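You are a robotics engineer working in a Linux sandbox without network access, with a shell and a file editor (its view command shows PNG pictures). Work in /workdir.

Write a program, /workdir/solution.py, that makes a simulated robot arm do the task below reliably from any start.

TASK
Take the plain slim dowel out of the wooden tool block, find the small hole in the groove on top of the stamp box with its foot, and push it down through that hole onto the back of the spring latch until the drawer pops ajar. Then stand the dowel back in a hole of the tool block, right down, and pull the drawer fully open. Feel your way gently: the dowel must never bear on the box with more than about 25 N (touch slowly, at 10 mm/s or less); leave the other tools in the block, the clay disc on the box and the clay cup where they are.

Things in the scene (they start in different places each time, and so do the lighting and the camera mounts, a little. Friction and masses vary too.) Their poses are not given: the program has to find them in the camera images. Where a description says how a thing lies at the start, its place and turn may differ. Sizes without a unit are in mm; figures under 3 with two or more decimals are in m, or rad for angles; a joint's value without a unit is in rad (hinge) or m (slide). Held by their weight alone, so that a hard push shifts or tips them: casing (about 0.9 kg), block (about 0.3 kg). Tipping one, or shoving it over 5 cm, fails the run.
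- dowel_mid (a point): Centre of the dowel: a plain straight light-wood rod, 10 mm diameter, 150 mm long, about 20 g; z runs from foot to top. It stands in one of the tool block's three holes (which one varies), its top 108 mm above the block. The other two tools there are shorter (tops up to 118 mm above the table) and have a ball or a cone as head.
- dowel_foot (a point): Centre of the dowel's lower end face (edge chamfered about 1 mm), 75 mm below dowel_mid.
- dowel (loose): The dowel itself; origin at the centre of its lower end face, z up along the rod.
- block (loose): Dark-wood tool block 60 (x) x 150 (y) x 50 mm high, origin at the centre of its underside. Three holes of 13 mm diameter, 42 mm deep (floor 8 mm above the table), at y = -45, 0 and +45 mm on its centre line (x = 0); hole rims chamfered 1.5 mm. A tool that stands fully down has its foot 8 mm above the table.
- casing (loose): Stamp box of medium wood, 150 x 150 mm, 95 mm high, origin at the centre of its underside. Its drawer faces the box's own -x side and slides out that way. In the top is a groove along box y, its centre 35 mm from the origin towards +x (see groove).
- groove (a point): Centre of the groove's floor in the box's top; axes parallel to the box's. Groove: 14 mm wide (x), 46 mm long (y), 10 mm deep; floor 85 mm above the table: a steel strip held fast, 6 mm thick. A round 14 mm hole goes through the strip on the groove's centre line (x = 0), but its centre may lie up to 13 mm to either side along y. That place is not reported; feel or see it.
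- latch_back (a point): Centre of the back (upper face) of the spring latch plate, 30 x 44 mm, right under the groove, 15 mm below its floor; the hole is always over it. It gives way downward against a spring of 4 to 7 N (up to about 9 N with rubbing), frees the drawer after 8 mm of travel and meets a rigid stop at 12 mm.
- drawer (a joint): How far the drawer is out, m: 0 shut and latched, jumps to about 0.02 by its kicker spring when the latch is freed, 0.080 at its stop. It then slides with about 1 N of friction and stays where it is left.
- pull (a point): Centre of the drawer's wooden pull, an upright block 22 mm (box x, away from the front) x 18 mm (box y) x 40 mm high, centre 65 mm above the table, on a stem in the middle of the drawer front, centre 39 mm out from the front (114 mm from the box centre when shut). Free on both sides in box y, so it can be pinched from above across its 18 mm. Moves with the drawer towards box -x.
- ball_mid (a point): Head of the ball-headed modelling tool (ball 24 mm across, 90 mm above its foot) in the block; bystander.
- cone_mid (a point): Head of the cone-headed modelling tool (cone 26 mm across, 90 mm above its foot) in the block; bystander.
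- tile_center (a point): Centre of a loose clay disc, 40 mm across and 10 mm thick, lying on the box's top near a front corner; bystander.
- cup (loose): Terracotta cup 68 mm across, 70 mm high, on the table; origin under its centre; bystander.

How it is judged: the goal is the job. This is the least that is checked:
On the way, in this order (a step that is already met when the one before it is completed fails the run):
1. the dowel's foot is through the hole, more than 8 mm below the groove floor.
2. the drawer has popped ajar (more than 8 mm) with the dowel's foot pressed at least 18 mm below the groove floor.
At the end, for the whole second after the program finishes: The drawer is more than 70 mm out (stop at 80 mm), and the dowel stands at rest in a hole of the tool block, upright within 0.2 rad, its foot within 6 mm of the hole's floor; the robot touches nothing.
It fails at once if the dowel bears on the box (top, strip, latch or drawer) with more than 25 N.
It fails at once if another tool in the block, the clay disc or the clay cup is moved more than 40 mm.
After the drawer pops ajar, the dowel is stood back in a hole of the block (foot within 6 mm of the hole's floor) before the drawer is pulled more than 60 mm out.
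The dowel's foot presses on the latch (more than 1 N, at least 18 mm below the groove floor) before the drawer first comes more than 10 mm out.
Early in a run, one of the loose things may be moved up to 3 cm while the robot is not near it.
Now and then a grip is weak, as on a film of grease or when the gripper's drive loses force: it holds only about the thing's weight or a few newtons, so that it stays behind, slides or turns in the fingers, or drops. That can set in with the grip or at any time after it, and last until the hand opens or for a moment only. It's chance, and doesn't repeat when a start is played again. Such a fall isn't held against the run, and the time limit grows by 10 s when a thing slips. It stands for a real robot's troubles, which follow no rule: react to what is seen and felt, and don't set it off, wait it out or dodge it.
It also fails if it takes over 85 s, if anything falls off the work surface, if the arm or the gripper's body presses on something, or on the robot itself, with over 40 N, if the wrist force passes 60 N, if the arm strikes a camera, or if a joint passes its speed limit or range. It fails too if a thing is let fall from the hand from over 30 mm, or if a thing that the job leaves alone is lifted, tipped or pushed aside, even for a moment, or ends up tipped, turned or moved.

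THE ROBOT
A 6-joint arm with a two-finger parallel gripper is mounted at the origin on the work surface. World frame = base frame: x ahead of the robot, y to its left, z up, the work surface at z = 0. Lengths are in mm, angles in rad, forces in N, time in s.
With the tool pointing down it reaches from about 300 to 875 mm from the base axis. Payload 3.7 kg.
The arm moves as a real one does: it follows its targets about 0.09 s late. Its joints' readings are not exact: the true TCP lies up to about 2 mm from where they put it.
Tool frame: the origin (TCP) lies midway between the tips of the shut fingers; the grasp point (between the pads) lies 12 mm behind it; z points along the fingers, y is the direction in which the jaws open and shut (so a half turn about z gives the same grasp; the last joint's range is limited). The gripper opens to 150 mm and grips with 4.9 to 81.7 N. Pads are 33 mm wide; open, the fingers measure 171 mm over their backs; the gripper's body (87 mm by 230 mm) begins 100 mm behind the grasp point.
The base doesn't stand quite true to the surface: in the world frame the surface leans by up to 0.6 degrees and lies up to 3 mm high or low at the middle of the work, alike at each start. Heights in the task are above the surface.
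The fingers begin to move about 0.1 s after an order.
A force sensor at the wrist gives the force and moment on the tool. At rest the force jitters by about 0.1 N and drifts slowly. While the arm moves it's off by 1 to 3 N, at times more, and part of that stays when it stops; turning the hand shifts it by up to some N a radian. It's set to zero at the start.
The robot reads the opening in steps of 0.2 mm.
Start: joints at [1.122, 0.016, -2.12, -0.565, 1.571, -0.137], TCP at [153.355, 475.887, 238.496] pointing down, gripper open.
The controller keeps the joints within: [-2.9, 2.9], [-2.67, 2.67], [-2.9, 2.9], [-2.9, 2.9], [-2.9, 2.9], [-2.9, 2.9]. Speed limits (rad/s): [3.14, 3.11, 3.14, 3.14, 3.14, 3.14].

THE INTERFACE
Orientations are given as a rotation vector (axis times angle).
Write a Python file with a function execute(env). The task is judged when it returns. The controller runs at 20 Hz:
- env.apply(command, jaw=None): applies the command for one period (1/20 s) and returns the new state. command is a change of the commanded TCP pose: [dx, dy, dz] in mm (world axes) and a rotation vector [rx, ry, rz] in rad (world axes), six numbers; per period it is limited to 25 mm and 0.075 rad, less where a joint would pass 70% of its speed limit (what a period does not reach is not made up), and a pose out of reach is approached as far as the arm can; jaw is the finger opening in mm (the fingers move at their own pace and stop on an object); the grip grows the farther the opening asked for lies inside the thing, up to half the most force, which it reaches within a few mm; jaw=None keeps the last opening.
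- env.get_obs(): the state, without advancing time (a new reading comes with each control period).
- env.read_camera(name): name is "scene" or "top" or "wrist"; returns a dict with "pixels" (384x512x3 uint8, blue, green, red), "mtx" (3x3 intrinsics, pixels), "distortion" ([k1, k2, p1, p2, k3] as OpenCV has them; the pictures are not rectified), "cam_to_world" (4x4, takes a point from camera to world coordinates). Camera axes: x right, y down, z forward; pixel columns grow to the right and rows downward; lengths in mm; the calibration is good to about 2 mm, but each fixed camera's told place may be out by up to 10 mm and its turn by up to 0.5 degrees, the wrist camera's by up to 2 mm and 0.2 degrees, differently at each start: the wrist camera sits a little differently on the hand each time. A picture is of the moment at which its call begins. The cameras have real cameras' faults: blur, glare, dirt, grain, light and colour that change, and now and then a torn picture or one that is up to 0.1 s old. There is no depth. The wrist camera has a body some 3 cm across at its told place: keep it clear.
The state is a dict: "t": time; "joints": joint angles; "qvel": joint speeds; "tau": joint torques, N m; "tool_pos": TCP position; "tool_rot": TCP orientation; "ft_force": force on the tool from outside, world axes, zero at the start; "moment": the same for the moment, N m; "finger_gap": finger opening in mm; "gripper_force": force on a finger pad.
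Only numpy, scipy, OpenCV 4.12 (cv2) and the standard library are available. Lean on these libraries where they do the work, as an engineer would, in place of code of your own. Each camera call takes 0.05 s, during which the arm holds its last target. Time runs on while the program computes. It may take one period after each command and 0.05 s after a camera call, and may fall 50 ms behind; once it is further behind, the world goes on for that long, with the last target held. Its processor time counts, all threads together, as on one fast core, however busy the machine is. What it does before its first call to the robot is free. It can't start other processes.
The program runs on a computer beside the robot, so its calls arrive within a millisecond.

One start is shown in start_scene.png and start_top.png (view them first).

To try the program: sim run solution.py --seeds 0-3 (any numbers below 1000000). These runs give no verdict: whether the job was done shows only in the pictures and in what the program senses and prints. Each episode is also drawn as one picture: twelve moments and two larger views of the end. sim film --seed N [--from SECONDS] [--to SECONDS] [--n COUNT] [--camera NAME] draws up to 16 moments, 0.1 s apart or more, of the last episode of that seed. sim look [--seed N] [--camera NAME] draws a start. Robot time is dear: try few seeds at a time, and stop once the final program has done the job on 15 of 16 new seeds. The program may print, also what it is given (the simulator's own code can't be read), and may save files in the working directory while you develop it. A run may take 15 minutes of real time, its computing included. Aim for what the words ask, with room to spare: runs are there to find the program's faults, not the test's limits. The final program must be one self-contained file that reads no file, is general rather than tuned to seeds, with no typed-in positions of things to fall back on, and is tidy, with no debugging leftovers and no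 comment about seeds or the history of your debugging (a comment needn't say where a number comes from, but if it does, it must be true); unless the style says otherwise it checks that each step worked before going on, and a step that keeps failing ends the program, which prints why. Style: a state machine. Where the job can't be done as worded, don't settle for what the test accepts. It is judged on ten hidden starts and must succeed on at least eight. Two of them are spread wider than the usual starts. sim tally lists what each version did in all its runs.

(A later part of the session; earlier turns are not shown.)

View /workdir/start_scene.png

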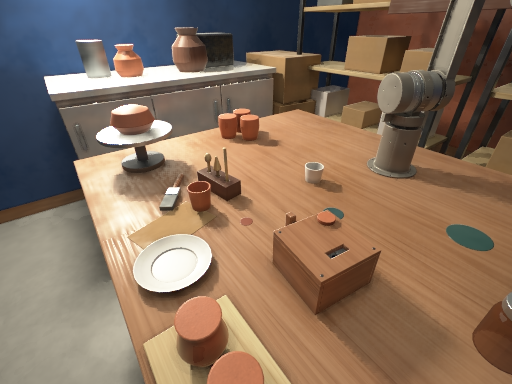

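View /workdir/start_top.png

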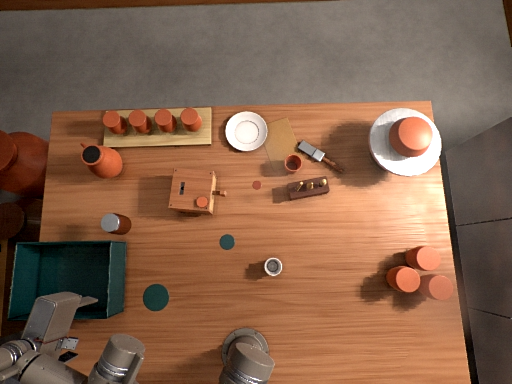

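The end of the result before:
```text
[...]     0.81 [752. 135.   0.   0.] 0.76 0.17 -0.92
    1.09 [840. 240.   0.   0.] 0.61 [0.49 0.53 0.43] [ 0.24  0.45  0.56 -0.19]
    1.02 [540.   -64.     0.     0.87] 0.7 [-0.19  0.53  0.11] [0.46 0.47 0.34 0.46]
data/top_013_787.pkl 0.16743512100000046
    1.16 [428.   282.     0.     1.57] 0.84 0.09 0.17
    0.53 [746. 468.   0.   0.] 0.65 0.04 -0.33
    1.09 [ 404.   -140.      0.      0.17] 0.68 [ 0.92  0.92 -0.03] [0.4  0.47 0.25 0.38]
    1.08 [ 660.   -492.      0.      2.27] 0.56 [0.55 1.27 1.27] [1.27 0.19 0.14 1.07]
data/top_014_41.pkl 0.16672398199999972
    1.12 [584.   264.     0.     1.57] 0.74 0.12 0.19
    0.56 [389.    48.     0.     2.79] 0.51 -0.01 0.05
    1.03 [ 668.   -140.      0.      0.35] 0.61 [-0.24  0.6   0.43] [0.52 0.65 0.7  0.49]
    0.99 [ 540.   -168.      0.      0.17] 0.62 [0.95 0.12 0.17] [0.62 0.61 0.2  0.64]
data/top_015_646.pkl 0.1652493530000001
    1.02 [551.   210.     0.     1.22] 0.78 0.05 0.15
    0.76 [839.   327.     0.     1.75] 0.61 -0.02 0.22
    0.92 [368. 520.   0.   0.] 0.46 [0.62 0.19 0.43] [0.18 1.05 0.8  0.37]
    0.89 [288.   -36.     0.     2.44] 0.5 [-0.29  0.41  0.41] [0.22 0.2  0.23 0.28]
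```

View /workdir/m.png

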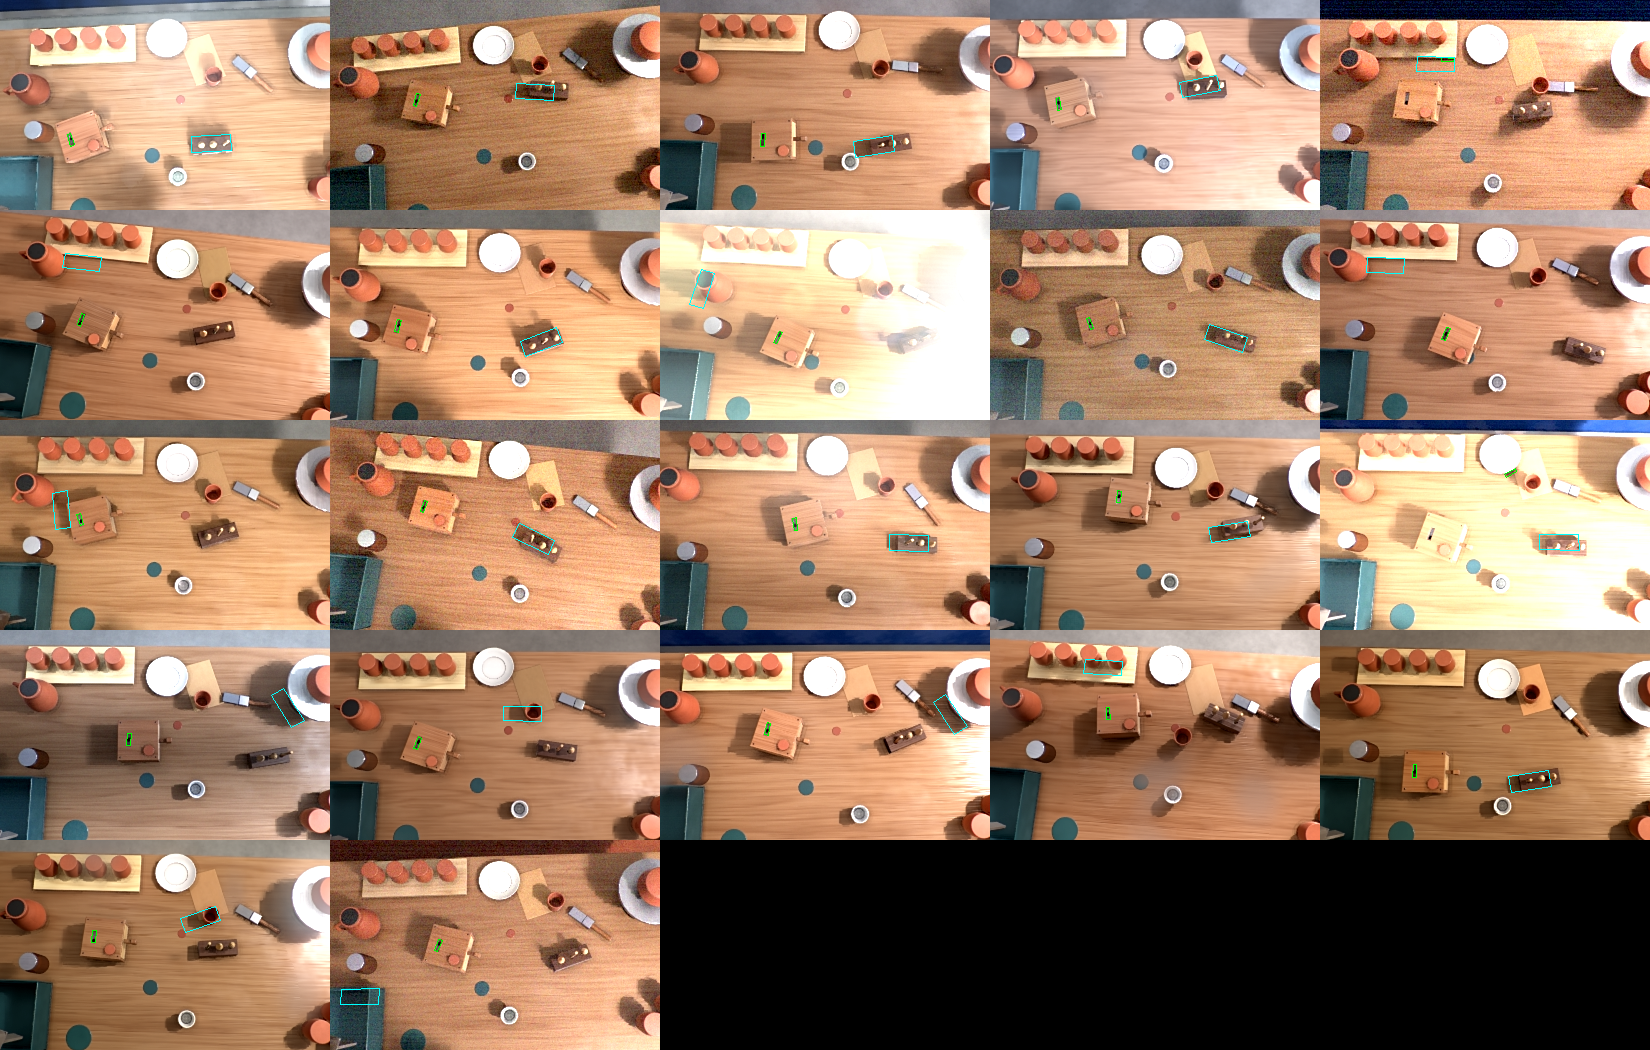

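```bash
cd /workdir; python3 - <<'E'
s=open('probe1.py').read()
s=s[:s.index("    snap('top','top')")]+'''    move([540,230,430],0,1.5); snap('wrist','a');snap('wrist','a')
    move([540,-230,430],0,1.3); snap('wrist','b');snap('wrist','b')
    pickle.dump(D,open('data/sv_%03d_%d.pkl'%(len(glob.glob('data/sv_*')),int(D[0]['pixels'].sum())%1000),'wb'))
'''
open('probe3.py','w').write(s)
E
sim run probe3.py --seeds 11-22 | tail -7
python3 -c "
from mont import *;import pickle,glob
mont([d['pixels'][:320] for f in sorted(glob.glob('data/sv_*')) for d in pickle.load(open(f,'rb'))[::2]],4)"
```

View /workdir/m.png

```text
seed 17 drawn, picture: /workdir/pics/film_35_17.png
seed 18 drawn, picture: /workdir/pics/film_35_18.png
seed 19 drawn, picture: /workdir/pics/film_35_19.png
seed 20 drawn, picture: /workdir/pics/film_35_20.png
seed 21 drawn, picture: /workdir/pics/film_35_21.png
seed 22 drawn, picture: /workdir/pics/film_35_22.png
12 run
```

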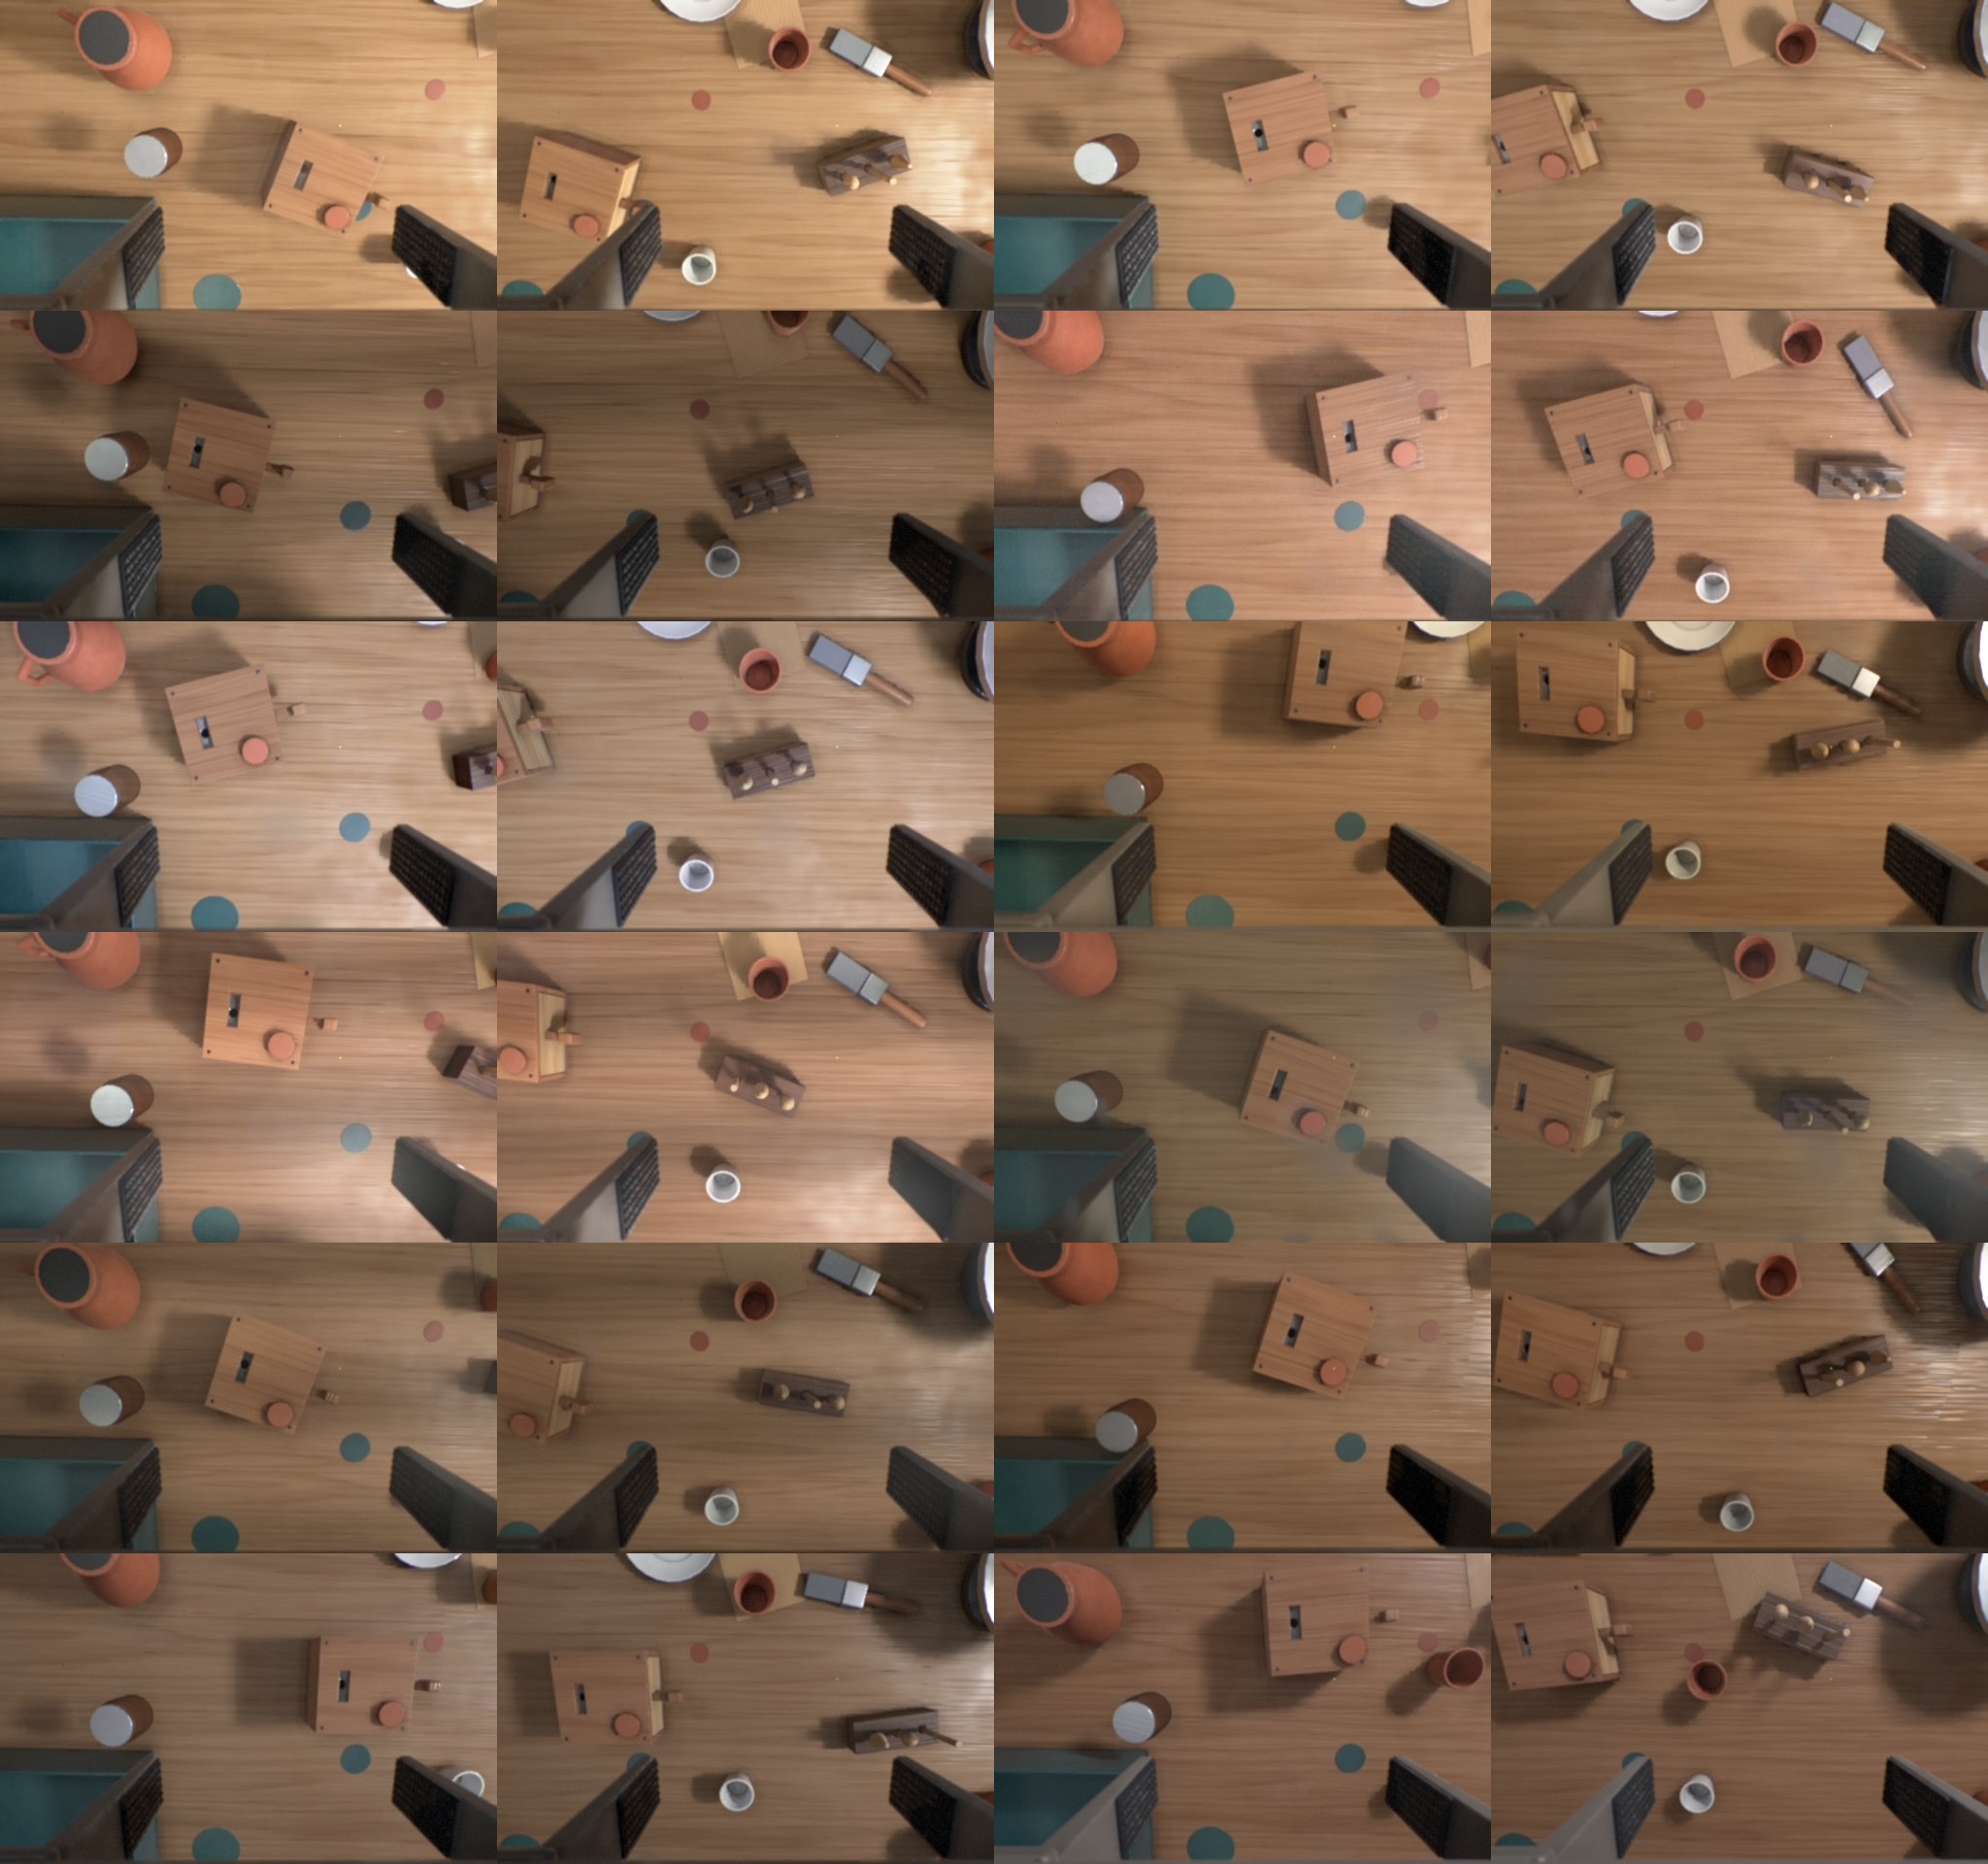

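```bash
cd /workdir; python3 - <<'E'
s=open('vis.py').read()
s=s[:s.index('def search(')]+'''
def outline(hx, hy, step, x0=0.0):
    """Points round a rectangle and their outward normals, as rows of (x, y, nx, ny)."""
    rows = []
    for s in (-1, 1):
        rows += [(x0 + s * hx, y, s, 0) for y in span(hy - step * .7, step)]
        rows += [(x0 + x, s * hy, 0, s) for x in span(hx - step * .7, step)]
    return np.array(rows, float)

def tone(view):
    """Bright and orange is high: the table and the box against the groove, the screws and the block."""
    return view.log @ np.float32([-1.0, 0.7, 1.3])

def search(view, centre, half, z, res, edges, yaws, count):
    """Poses at which the rim `edges` (darker inside) best lies along the picture's gradients."""
    n = int(np.hypot(edges[:, 0], edges[:, 1]).max() / res) + 2
    xs, ys = span(half[0] + n * res, res), span(half[1] + n * res, res)
    pose = (centre[0], centre[1], 0, 0)
    plan = cv2.GaussianBlur(view.plan(pose, xs, ys, z, view.tone), (0, 0), 0.8)
    gx, gy = np.gradient(plan, res)
    weight = view.plan(pose, xs, ys, z, view.clear) / np.sqrt(gx * gx + gy * gy + 0.015 ** 2)
    gx, gy = (cv2.GaussianBlur(g * weight, (0, 0), 0.8) for g in (gx, gy))
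    h, w = len(xs) - 2 * n, len(ys) - 2 * n
    maps = []
    for a in yaws:
        cells = np.round(edges[:, :2] @ rot2(a).T / res).astype(int) + n
        total = np.zeros((h, w), np.float32)
        normals = edges[:, 2:] @ rot2(a).T
        for normal in np.unique(normals, axis=0):
            along = (normal[0] * gx + normal[1] * gy).astype(np.float32)
            side = sum(along[i:i + h, j:j + w] for i, j in cells[(normals == normal).all(1)])
            total += side
        maps.append(total / len(edges))
    best, arg = np.max(maps, 0), np.argmax(maps, 0)
    peaks = np.argwhere((best == ndimage.maximum_filter(best, int(40 / res))) & (best > .1))
    peaks = sorted(peaks.tolist(), key=lambda p: -best[p[0], p[1]])[:count]
    return [(best[i, j], np.array([centre[0] + xs[i + n], centre[1] + ys[j + n], 0, yaws[arg[i, j]]])) for i, j in peaks]
'''
s=s.replace("        self.eye =","""        self.tone = self.log @ np.float32([-1.0, 0.7, 1.3])
        self.clear = np.zeros(self.tone.shape, np.float32)
        self.clear[2:312, 2:-2] = 1
        self.eye =""")
open('vis.py','w').write(s)
E
cat > t2.py <<'E'
from vis import *;from mont import *;import pickle,glob,time
np.set_printoptions(precision=2,suppress=True,linewidth=200,legacy='1.25')
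I=[]
S=[(D[:2],D[2:]) for D in (pickle.load(open(f,'rb')) for f in sorted(glob.glob('data/sv_*')))]+[([D[4]],[D[4]]) for D in (pickle.load(open(f,'rb')) for f in sorted(glob.glob('data/p1_*')))]
for a,b in S:
    t=time.process_time();va,vb=View(a),View(b);yaws=np.arange(0,np.pi,np.pi/36)
    g=search(va,va.eye[:2]-[90,0],(250,380),95,2,outline(7,23,4),yaws[::2],3)
    b=search(vb,vb.eye[:2]-[90,0],(250,380),50,3,outline(30,75,6),yaws,3)
    print(round(time.process_time()-t,2),[round(q[0],2) for q in g],[round(q[0],2) for q in b],g[0][1],b[0][1])
    for v,q,h,z,c in ((va,g[0],(7,23),95,(0,255,0)),(vb,b[0],(30,75),50,(255,255,0))):
        im=cv2.cvtColor(np.clip((v.tone-np.median(v.tone))*100+160,0,255).astype('u1'),cv2.COLOR_GRAY2BGR)
        cv2.polylines(im,[v.project(place(q[1],np.array([1,1,-1,-1])*h[0],np.array([1,-1,-1,1])*h[1],z)).round().astype('i4')],True,c)
        I.append(cv2.resize(im[:320],None,fx=.62,fy=.62,interpolation=cv2.INTER_AREA))
mont(I,6)
E
python3 t2.py
```

View /workdir/m.png

```text
0.11 [0.95, 0.87, 0.79] [0.68, 0.64, 0.62] [477.9  179.22   0.     1.22] [ 521.79 -316.59    0.      0.26]
0.1 [0.92, 0.84, 0.79] [0.69, 0.65, 0.61] [539.91 239.23   0.     1.75] [ 314.78 -529.59    0.      1.75]
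0.09 [0.95, 0.79, 0.74] [0.62, 0.62, 0.61] [529.9  347.23   0.     1.4 ] [ 377.79 -490.59    0.      2.79]
0.09 [0.93, 0.75, 0.73] [0.67, 0.65, 0.6] [557.9   99.23   0.     1.75] [ 521.79 -328.59    0.      0.  ]
0.09 [0.91, 0.84, 0.81] [0.61, 0.6, 0.59] [577.9  335.23   0.     1.75] [ 356.79 -493.59    0.      2.44]
0.09 [0.95, 0.84, 0.8] [0.66, 0.62, 0.59] [673.91 149.23   0.     1.57] [ 572.79 -268.59    0.      0.17]
0.09 [0.95, 0.78, 0.76] [0.68, 0.64, 0.56] [625.9  289.23   0.     1.4 ] [368.79  52.41   0.     1.31]
0.09 [0.95, 0.75, 0.74] [0.62, 0.6, 0.6] [513.91 211.23   0.     1.22] [ 512.79 -244.59    0.      3.05]
0.09 [0.94, 0.79, 0.78] [0.78, 0.73, 0.63] [557.91 273.23   0.     1.22] [ 536.78 -235.59    0.      2.97]
0.09 [0.93, 0.8, 0.78] [0.71, 0.71, 0.7] [613.9  191.22   0.     1.22] [ 326.79 -493.59    0.      2.27]
0.09 [0.95, 0.85, 0.79] [0.67, 0.65, 0.65] [545.9  117.23   0.     1.57] [551.79 220.41   0.     1.57]
0.09 [0.95, 0.77, 0.76] [0.6, 0.59, 0.59] [639.9  189.22   0.     1.75] [533.79 184.41   0.     0.09]
0.09 [0.94, 0.78, 0.77] [0.58, 0.58, 0.58] [470.56 350.8    0.     1.92] [ 338.56 -304.2     0.      2.44]
0.09 [0.91, 0.72, 0.7] [0.65, 0.63, 0.58] [636.56 278.8    0.     1.22] [302.56 217.8    0.     0.96]
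0.09 [0.93, 0.81, 0.81] [0.72, 0.69, 0.63] [424.56 244.8    0.     1.57] [ 428.56 -163.2     0.      0.26]
0.1 [0.94, 0.76, 0.76] [0.67, 0.66, 0.6] [586.56 348.81   0.     1.75] [ 647.56 -208.19    0.      0.  ]
0.09 [0.95, 0.8, 0.73] [0.62, 0.58, 0.57] [608.56 280.8    0.     1.57] [ 326.56 -313.2     0.      2.62]
0.09 [0.93, 0.82, 0.8] [0.65, 0.64, 0.61] [520.56 318.8    0.     1.4 ] [ 683.56 -139.2     0.      0.26]
```

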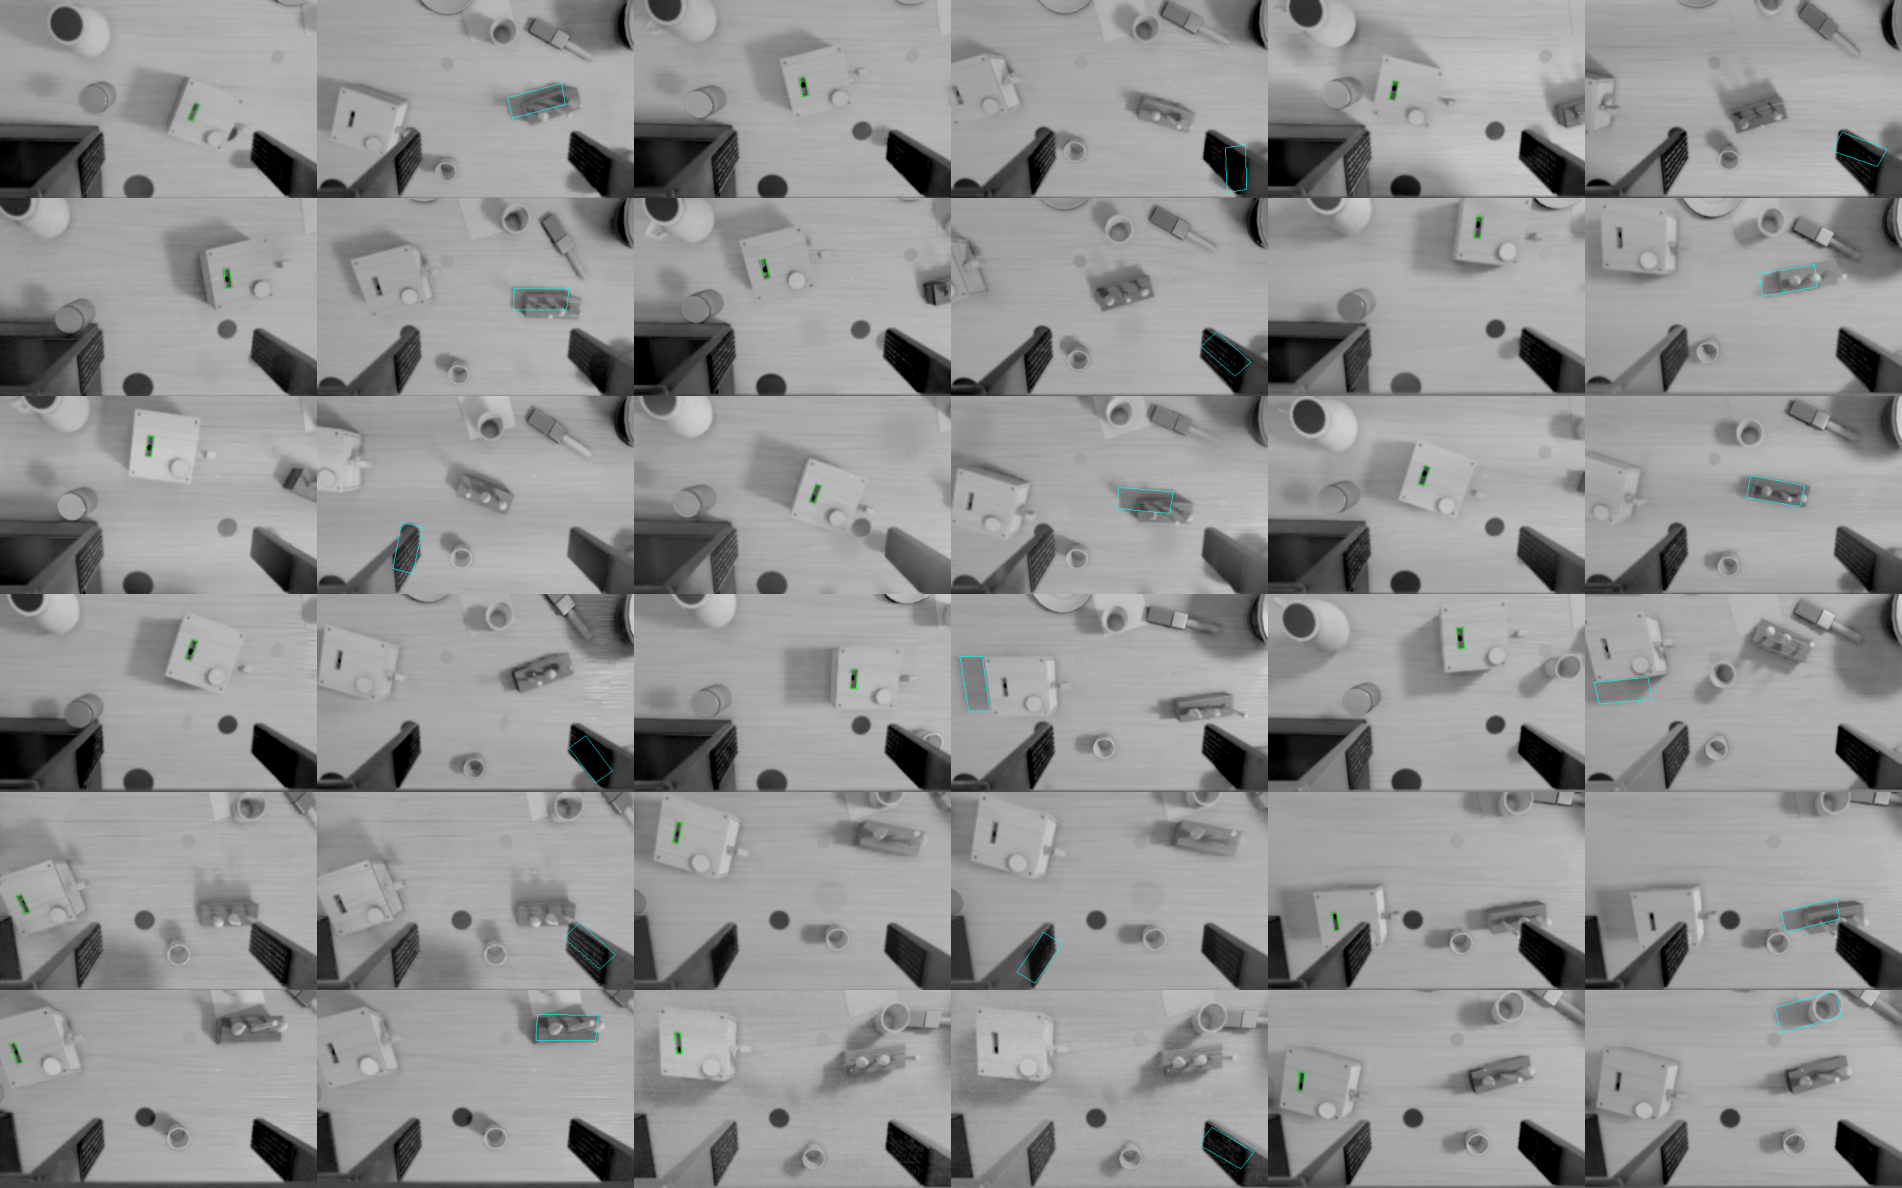

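```bash
cd /workdir; cat > t3.py <<'E'
from vis import *;from mont import *;import pickle,glob,time
I=[]
S=[D[2:] for D in (pickle.load(open(f,'rb')) for f in sorted(glob.glob('data/sv_*')))]+[[D[5]] for D in (pickle.load(open(f,'rb')) for f in sorted(glob.glob('data/p1_*')))]
for b in S:
    v=View(b);L=np.log(cv2.GaussianBlur(v.bgr,(0,0),.8)+2)
    for w,k in (([-1,1,0],600),([0,-1,1],600)):
        c=L@np.float32(w);c=c[20:290,170:490]
        I.append(np.clip((c-np.median(c))*k+128,0,255).astype('u1'))
mont(I,6)
E
python3 t3.py
```

View /workdir/m.png

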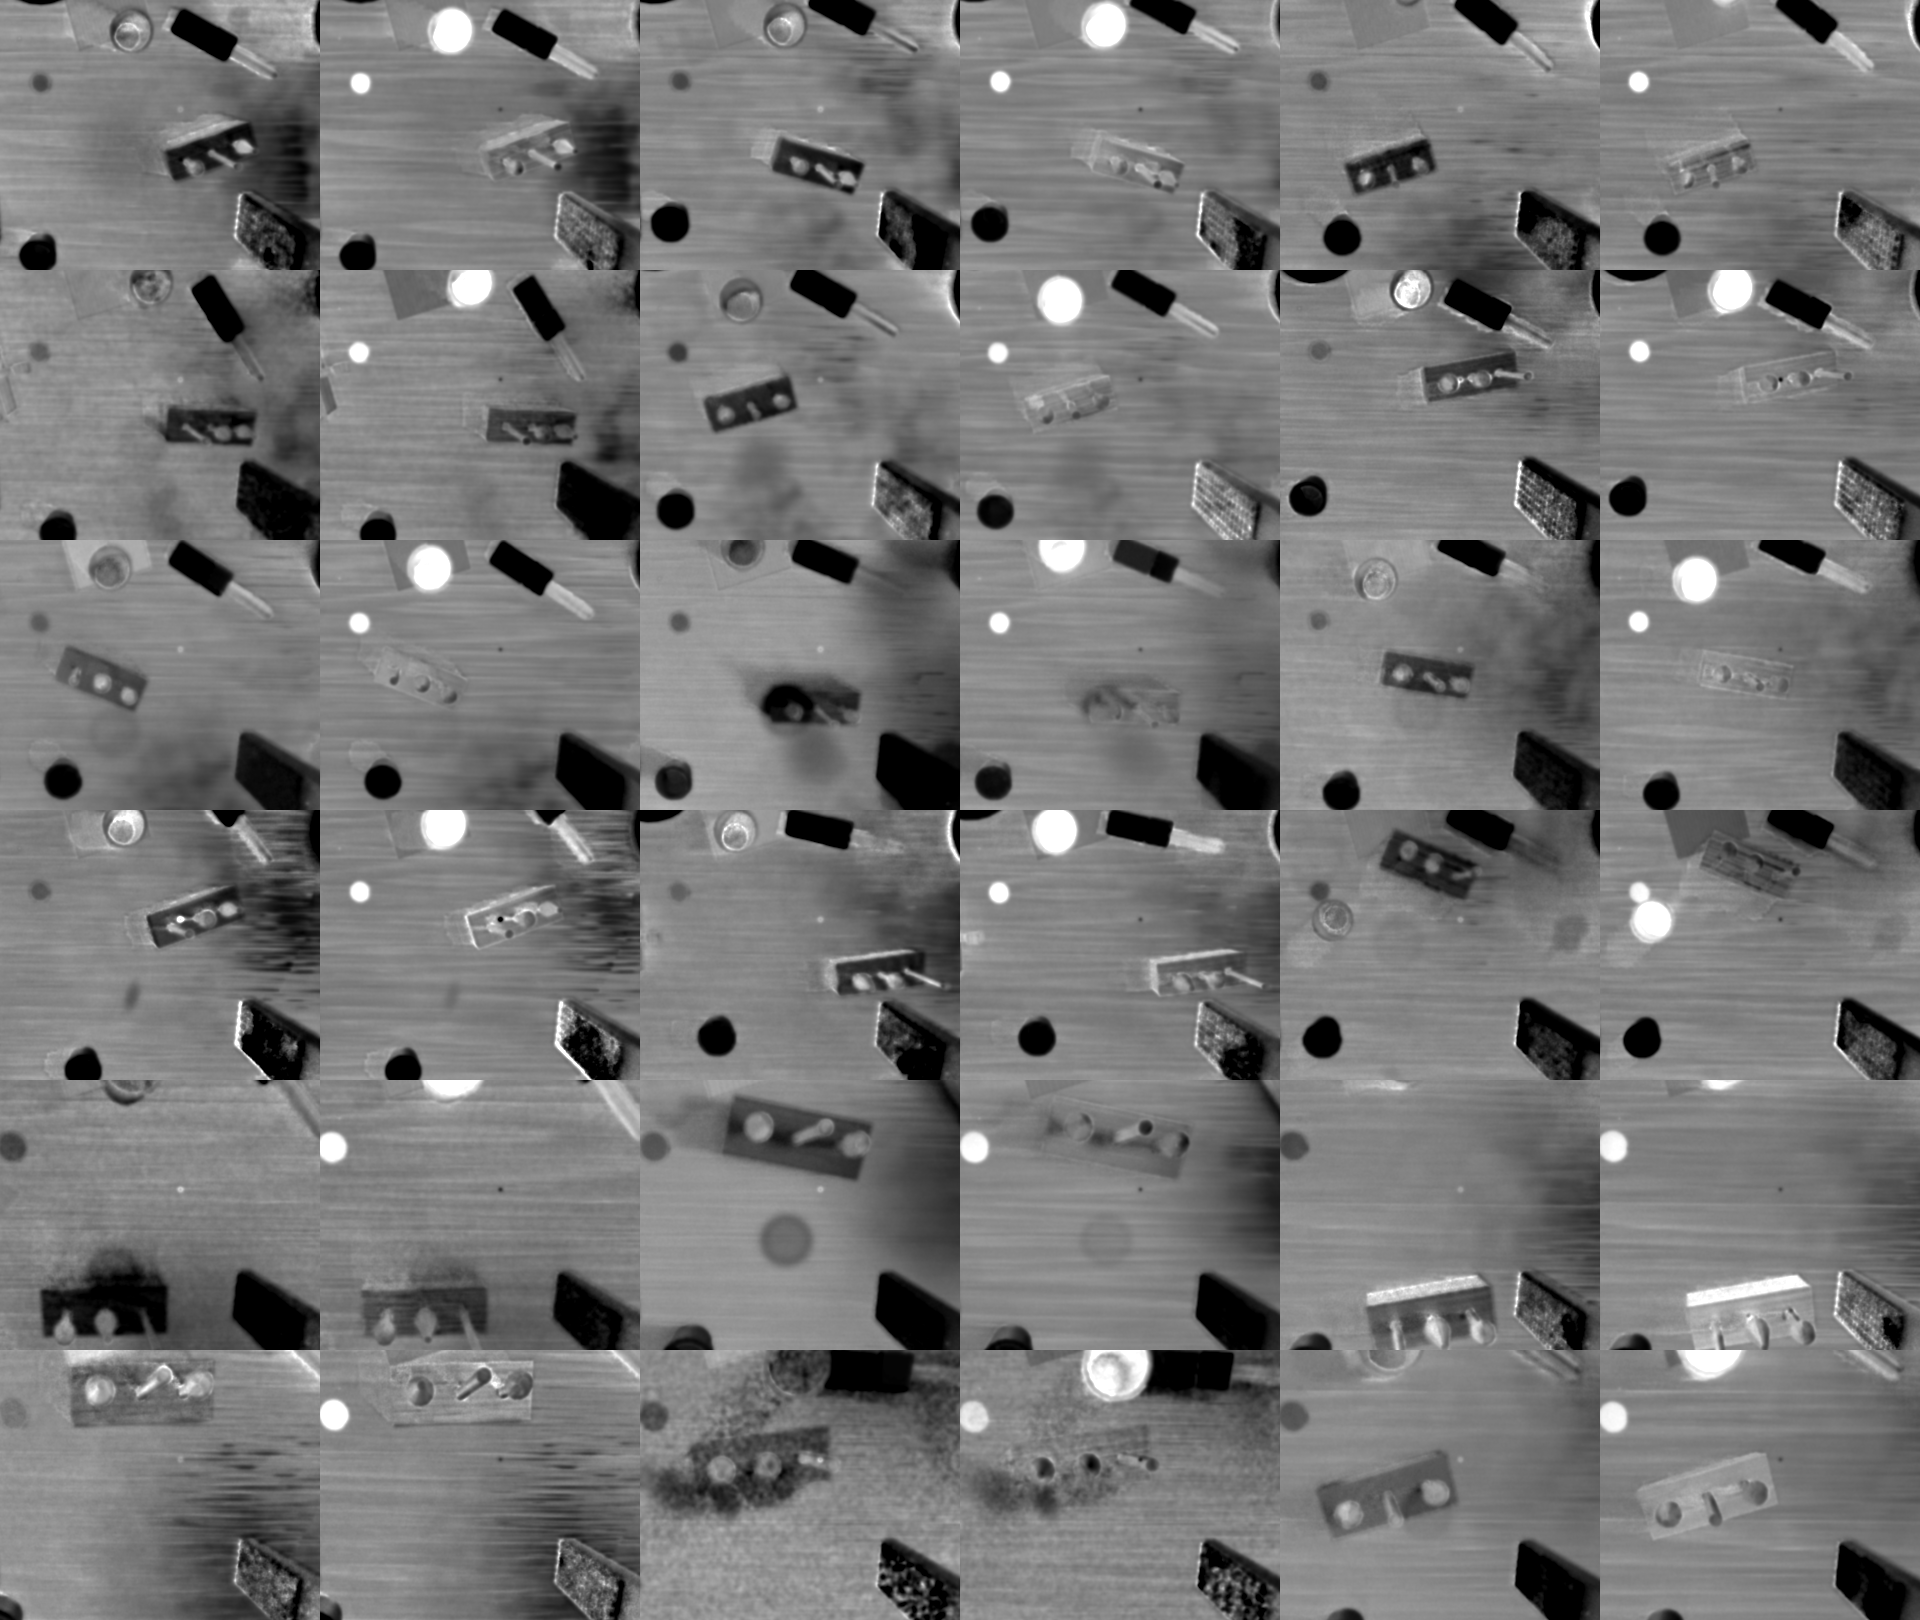

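```bash
cd /workdir; cat > vis.py <<'E'
import cv2
import numpy as np
from scipy import ndimage, optimize
from scipy.spatial.transform import Rotation as Rot

BOX_TOP, BLOCK_TOP = 95.0, 50.0
SCREW = 66.0
GROOVE_X = 35.0
HOLES_Y = (-45.0, 0.0, 45.0)

def rot2(a):
    return np.array([[np.cos(a), -np.sin(a)], [np.sin(a), np.cos(a)]])

def place(pose, x, y, z):
    """World points of (x, y, z) given in the frame pose = (x, y, z, yaw)."""
    c, s = np.cos(pose[3]), np.sin(pose[3])
    return np.stack(np.broadcast_arrays(pose[0] + c * x - s * y, pose[1] + s * x + c * y, pose[2] + z), -1)

def span(half, step):
    n = int(round(half / step))
    return np.arange(-n, n + 1) * step

class View:
    def __init__(self, shots, obs):
        self.K, self.dist, self.T = (np.asarray(shots[-1][k], float) for k in ("mtx", "distortion", "cam_to_world"))
        self.eye = self.T[:3, 3]
        self.tcp, self.hand = np.array(obs["tool_pos"]), Rot.from_rotvec(obs["tool_rot"]).as_matrix()
        self.log = np.log(np.mean([s["pixels"] for s in shots], axis=0, dtype=np.float32) + 4)
        self.tone = self.log @ np.float32([-1.0, 0.7, 1.3])
        self.yellow = self.log @ np.float32([-1.0, 1.4, -0.3])
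        self.clear = np.zeros(self.tone.shape, np.float32)
        self.clear[2:312, 2:-2] = 1
        for side in (-1, 1):
            finger = [(x, side * (obs["finger_gap"] / 2 + y), z) for x in (-20, 20) for y, z in ((-3, 3), (14, 3), (-3, -100), (32, -100))]
            cv2.fillConvexPoly(self.clear, cv2.convexHull(self.project(self.in_hand(np.array(finger))).astype(np.int32)), 0)

    def in_hand(self, P):
        return P @ self.hand.T + self.tcp

    def project(self, P):
        Q = (P - self.eye) @ self.T[:3, :3]
        x, y = Q[..., 0] / Q[..., 2], Q[..., 1] / Q[..., 2]
        k1, k2, p1, p2, k3 = self.dist
        r = np.minimum(x * x + y * y, 1.6)
        f = 1 + r * (k1 + r * (k2 + r * k3))
        u = x * f + 2 * p1 * x * y + p2 * (r + 2 * x * x)
        v = y * f + 2 * p2 * x * y + p1 * (r + 2 * y * y)
        return np.stack([self.K[0, 0] * u + self.K[0, 2], self.K[1, 1] * v + self.K[1, 2]], -1)

    def sample(self, P, img):
        uv = self.project(P).astype(np.float32)
        out = cv2.remap(img, uv.reshape(-1, uv.shape[-2], 2), None, cv2.INTER_LINEAR, borderMode=cv2.BORDER_REPLICATE)
        return out.reshape(P.shape[:-1] + img.shape[2:])

    def plan(self, pose, xs, ys, z, img):
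        return self.sample(place(pose, xs[:, None], ys[None, :], z), img)

def outline(hx, hy, step, x0=0.0):
    """Points round a rectangle and their outward normals, as rows of (x, y, nx, ny)."""
    rows = []
    for s in (-1, 1):
        rows += [(x0 + s * hx, y, s, 0) for y in span(hy - step, step)]
        rows += [(x0 + x, s * hy, 0, s) for x in span(hx - step, step)]
    return np.array(rows, float)

def search(view, img, faint, centre, half, z, res, edges, yaws, count):
    """Poses at which the rim `edges` (darker inside) best lies along the picture's gradients."""
    n = int(np.hypot(edges[:, 0], edges[:, 1]).max() / res) + 2
    xs, ys = span(half[0] + n * res, res), span(half[1] + n * res, res)
    pose = (centre[0], centre[1], 0, 0)
    plan = cv2.GaussianBlur(view.plan(pose, xs, ys, z, cv2.GaussianBlur(img, (0, 0), 0.7)), (0, 0), 0.7)
    gx, gy = np.gradient(plan, res)
    weight = view.plan(pose, xs, ys, z, view.clear) / np.sqrt(gx * gx + gy * gy + faint ** 2)
    gx, gy = (cv2.GaussianBlur(g * weight, (0, 0), 0.6) for g in (gx, gy))
    h, w = len(xs) - 2 * n, len(ys) - 2 * n
    maps = []
    for a in yaws:
        cells = np.round(edges[:, :2] @ rot2(a).T / res).astype(int) + n
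        sides = []
        for normal in np.unique(edges[:, 2:], axis=0):
            nx, ny = (rot2(a) @ normal).astype(np.float32)
            along = nx * gx + ny * gy
            mine = cells[(edges[:, 2:] == normal).all(1)]
            sides.append(sum(along[i:i + h, j:j + w] for i, j in mine) / len(mine))
        maps.append(0.7 * np.mean(sides, 0) + 0.3 * np.min(sides, 0))
    best, arg = np.max(maps, 0), np.argmax(maps, 0)
    peaks = np.argwhere((best == ndimage.maximum_filter(best, int(40 / res))) & (best > .1))
    peaks = sorted(peaks.tolist(), key=lambda p: -best[p[0], p[1]])[:count]
    return [(best[i, j], np.array([centre[0] + xs[i + n], centre[1] + ys[j + n], 0, yaws[arg[i, j]]])) for i, j in peaks]
E
cat > t2.py <<'E'
from vis import *;from mont import *;import pickle,glob,time
np.set_printoptions(precision=2,suppress=True,linewidth=200,legacy='1.25')
I=[]
S=[(D[:2],D[2:]) for D in (pickle.load(open(f,'rb')) for f in sorted(glob.glob('data/sv_*')))]+[([D[4]],[D[k]]) for D in (pickle.load(open(f,'rb')) for f in sorted(glob.glob('data/p1_*'))) for k in (4,5)]
for a,b in S:
    t=time.process_time();va,vb=View(a,a[0]['obs']),View(b,b[0]['obs']);yaws=np.arange(0,np.pi,np.pi/36)
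    g=search(va,va.tone,.04,va.eye[:2]-[90,0],(250,380),95,2,outline(7,23,4),yaws[::2],3)
    b=search(vb,vb.yellow,.008,vb.eye[:2]-[90,0],(250,380),50,3,outline(30,75,6),yaws,3)
    print(round(time.process_time()-t,2),[round(q[0],2) for q in g],[round(q[0],2) for q in b],g[0][1],b[0][1])
    for v,q,h,z,c in ((vb,b[0],(30,75),50,(255,255,0)),):
        im=cv2.cvtColor(np.clip((v.yellow-np.median(v.yellow))*400+160,0,255).astype('u1'),cv2.COLOR_GRAY2BGR)
        im[...,2][v.clear==0]=255
        cv2.polylines(im,[v.project(place(q[1],np.array([1,1,-1,-1])*h[0],np.array([1,-1,-1,1])*h[1],z)).round().astype('i4')],True,c)
        I.append(cv2.resize(im[:320],None,fx=.62,fy=.62,interpolation=cv2.INTER_AREA))
mont(I,6)
E
python3 t2.py
```

View /workdir/m.png

```text
0.11 [0.86, 0.68, 0.47] [0.63, 0.35, 0.35] [477.9  179.22   0.     1.22] [ 503.79 -364.59    0.      0.35]
0.1 [0.85, 0.45, 0.43] [0.68, 0.44, 0.37] [541.91 239.23   0.     1.75] [ 479.78 -307.59    0.      2.88]
0.1 [0.87, 0.51, 0.47] [0.78, 0.3, 0.29] [529.9  347.23   0.     1.4 ] [ 479.79 -190.59    0.      0.26]
0.1 [0.86, 0.5, 0.44] [0.4, 0.39, 0.32] [557.9   99.23   0.     1.75] [ 713.79 -301.59    0.      2.79]
0.1 [0.84, 0.58, 0.53] [0.82, 0.4, 0.34] [577.9  335.23   0.     1.75] [ 536.79 -190.59    0.      0.26]
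0.1 [0.88, 0.62, 0.47] [0.59, 0.36, 0.31] [673.91 149.23   0.     1.57] [ 581.79 -322.59    0.      0.17]
0.1 [0.88, 0.55, 0.41] [0.5, 0.36, 0.36] [625.9  291.23   0.     1.4 ] [ 527.79 -175.59    0.      2.79]
0.1 [0.89, 0.53, 0.41] [0.45, 0.45, 0.32] [513.91 211.23   0.     1.22] [ 506.79 -304.59    0.      3.05]
0.1 [0.88, 0.5, 0.41] [0.62, 0.36, 0.33] [557.91 273.23   0.     1.22] [ 533.78 -253.59    0.      2.97]
0.1 [0.86, 0.45, 0.44] [0.45, 0.45, 0.26] [613.9  189.22   0.     1.22] [ 581.79 -328.59    0.      0.35]
0.1 [0.91, 0.53, 0.49] [0.46, 0.32, 0.3] [545.9  117.23   0.     1.57] [ 482.79 -415.59    0.      0.17]
0.1 [0.87, 0.5, 0.49] [0.54, 0.36, 0.32] [639.9  189.22   0.     1.75] [ 662.79 -250.59    0.      2.79]
0.1 [0.86, 0.62, 0.48] [0.4, 0.31, 0.28] [470.56 350.8    0.     1.92] [ 446.56 -163.2     0.      0.35]
0.1 [0.86, 0.62, 0.48] [0.48, 0.32, 0.28] [470.56 350.8    0.     1.92] [ 430.64 -173.96    0.      0.09]
0.11 [0.76, 0.55, 0.5] [0.37, 0.34, 0.3] [636.56 280.8    0.     1.22] [ 629.56 -208.2     0.      3.05]
0.1 [0.76, 0.55, 0.5] [0.44, 0.38, 0.32] [636.56 280.8    0.     1.22] [ 628.65 -218.96    0.      2.97]
0.1 [0.54, 0.5, 0.49] [0.47, 0.3, 0.29] [444.56 106.8    0.     0.35] [ 422.56 -232.2     0.      0.26]
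0.1 [0.54, 0.5, 0.49] [0.55, 0.26, 0.25] [444.56 106.8    0.     0.35] [ 421.64 -230.96    0.      0.26]
0.1 [0.86, 0.54, 0.49] [0.51, 0.38, 0.28] [586.56 350.81   0.     1.75] [ 644.56 -211.19    0.      0.  ]
0.1 [0.86, 0.54, 0.49] [0.5, 0.39, 0.37] [586.56 350.81   0.     1.75] [ 646.65 -212.96    0.      0.  ]
0.1 [0.87, 0.57, 0.56] [0.47, 0.41, 0.4] [608.56 280.8    0.     1.57] [ 566.56 -193.2     0.      0.17]
0.1 [0.87, 0.57, 0.56] [0.43, 0.37, 0.34] [608.56 280.8    0.     1.57] [ 565.64 -191.96    0.      0.17]
0.1 [0.81, 0.62, 0.54] [0.44, 0.35, 0.34] [520.56 318.8    0.     1.4 ] [ 686.56 -142.2     0.      0.17]
0.11 [0.81, 0.62, 0.54] [0.6, 0.32, 0.27] [520.56 318.8    0.     1.4 ] [ 532.64 -176.96    0.      0.26]
```

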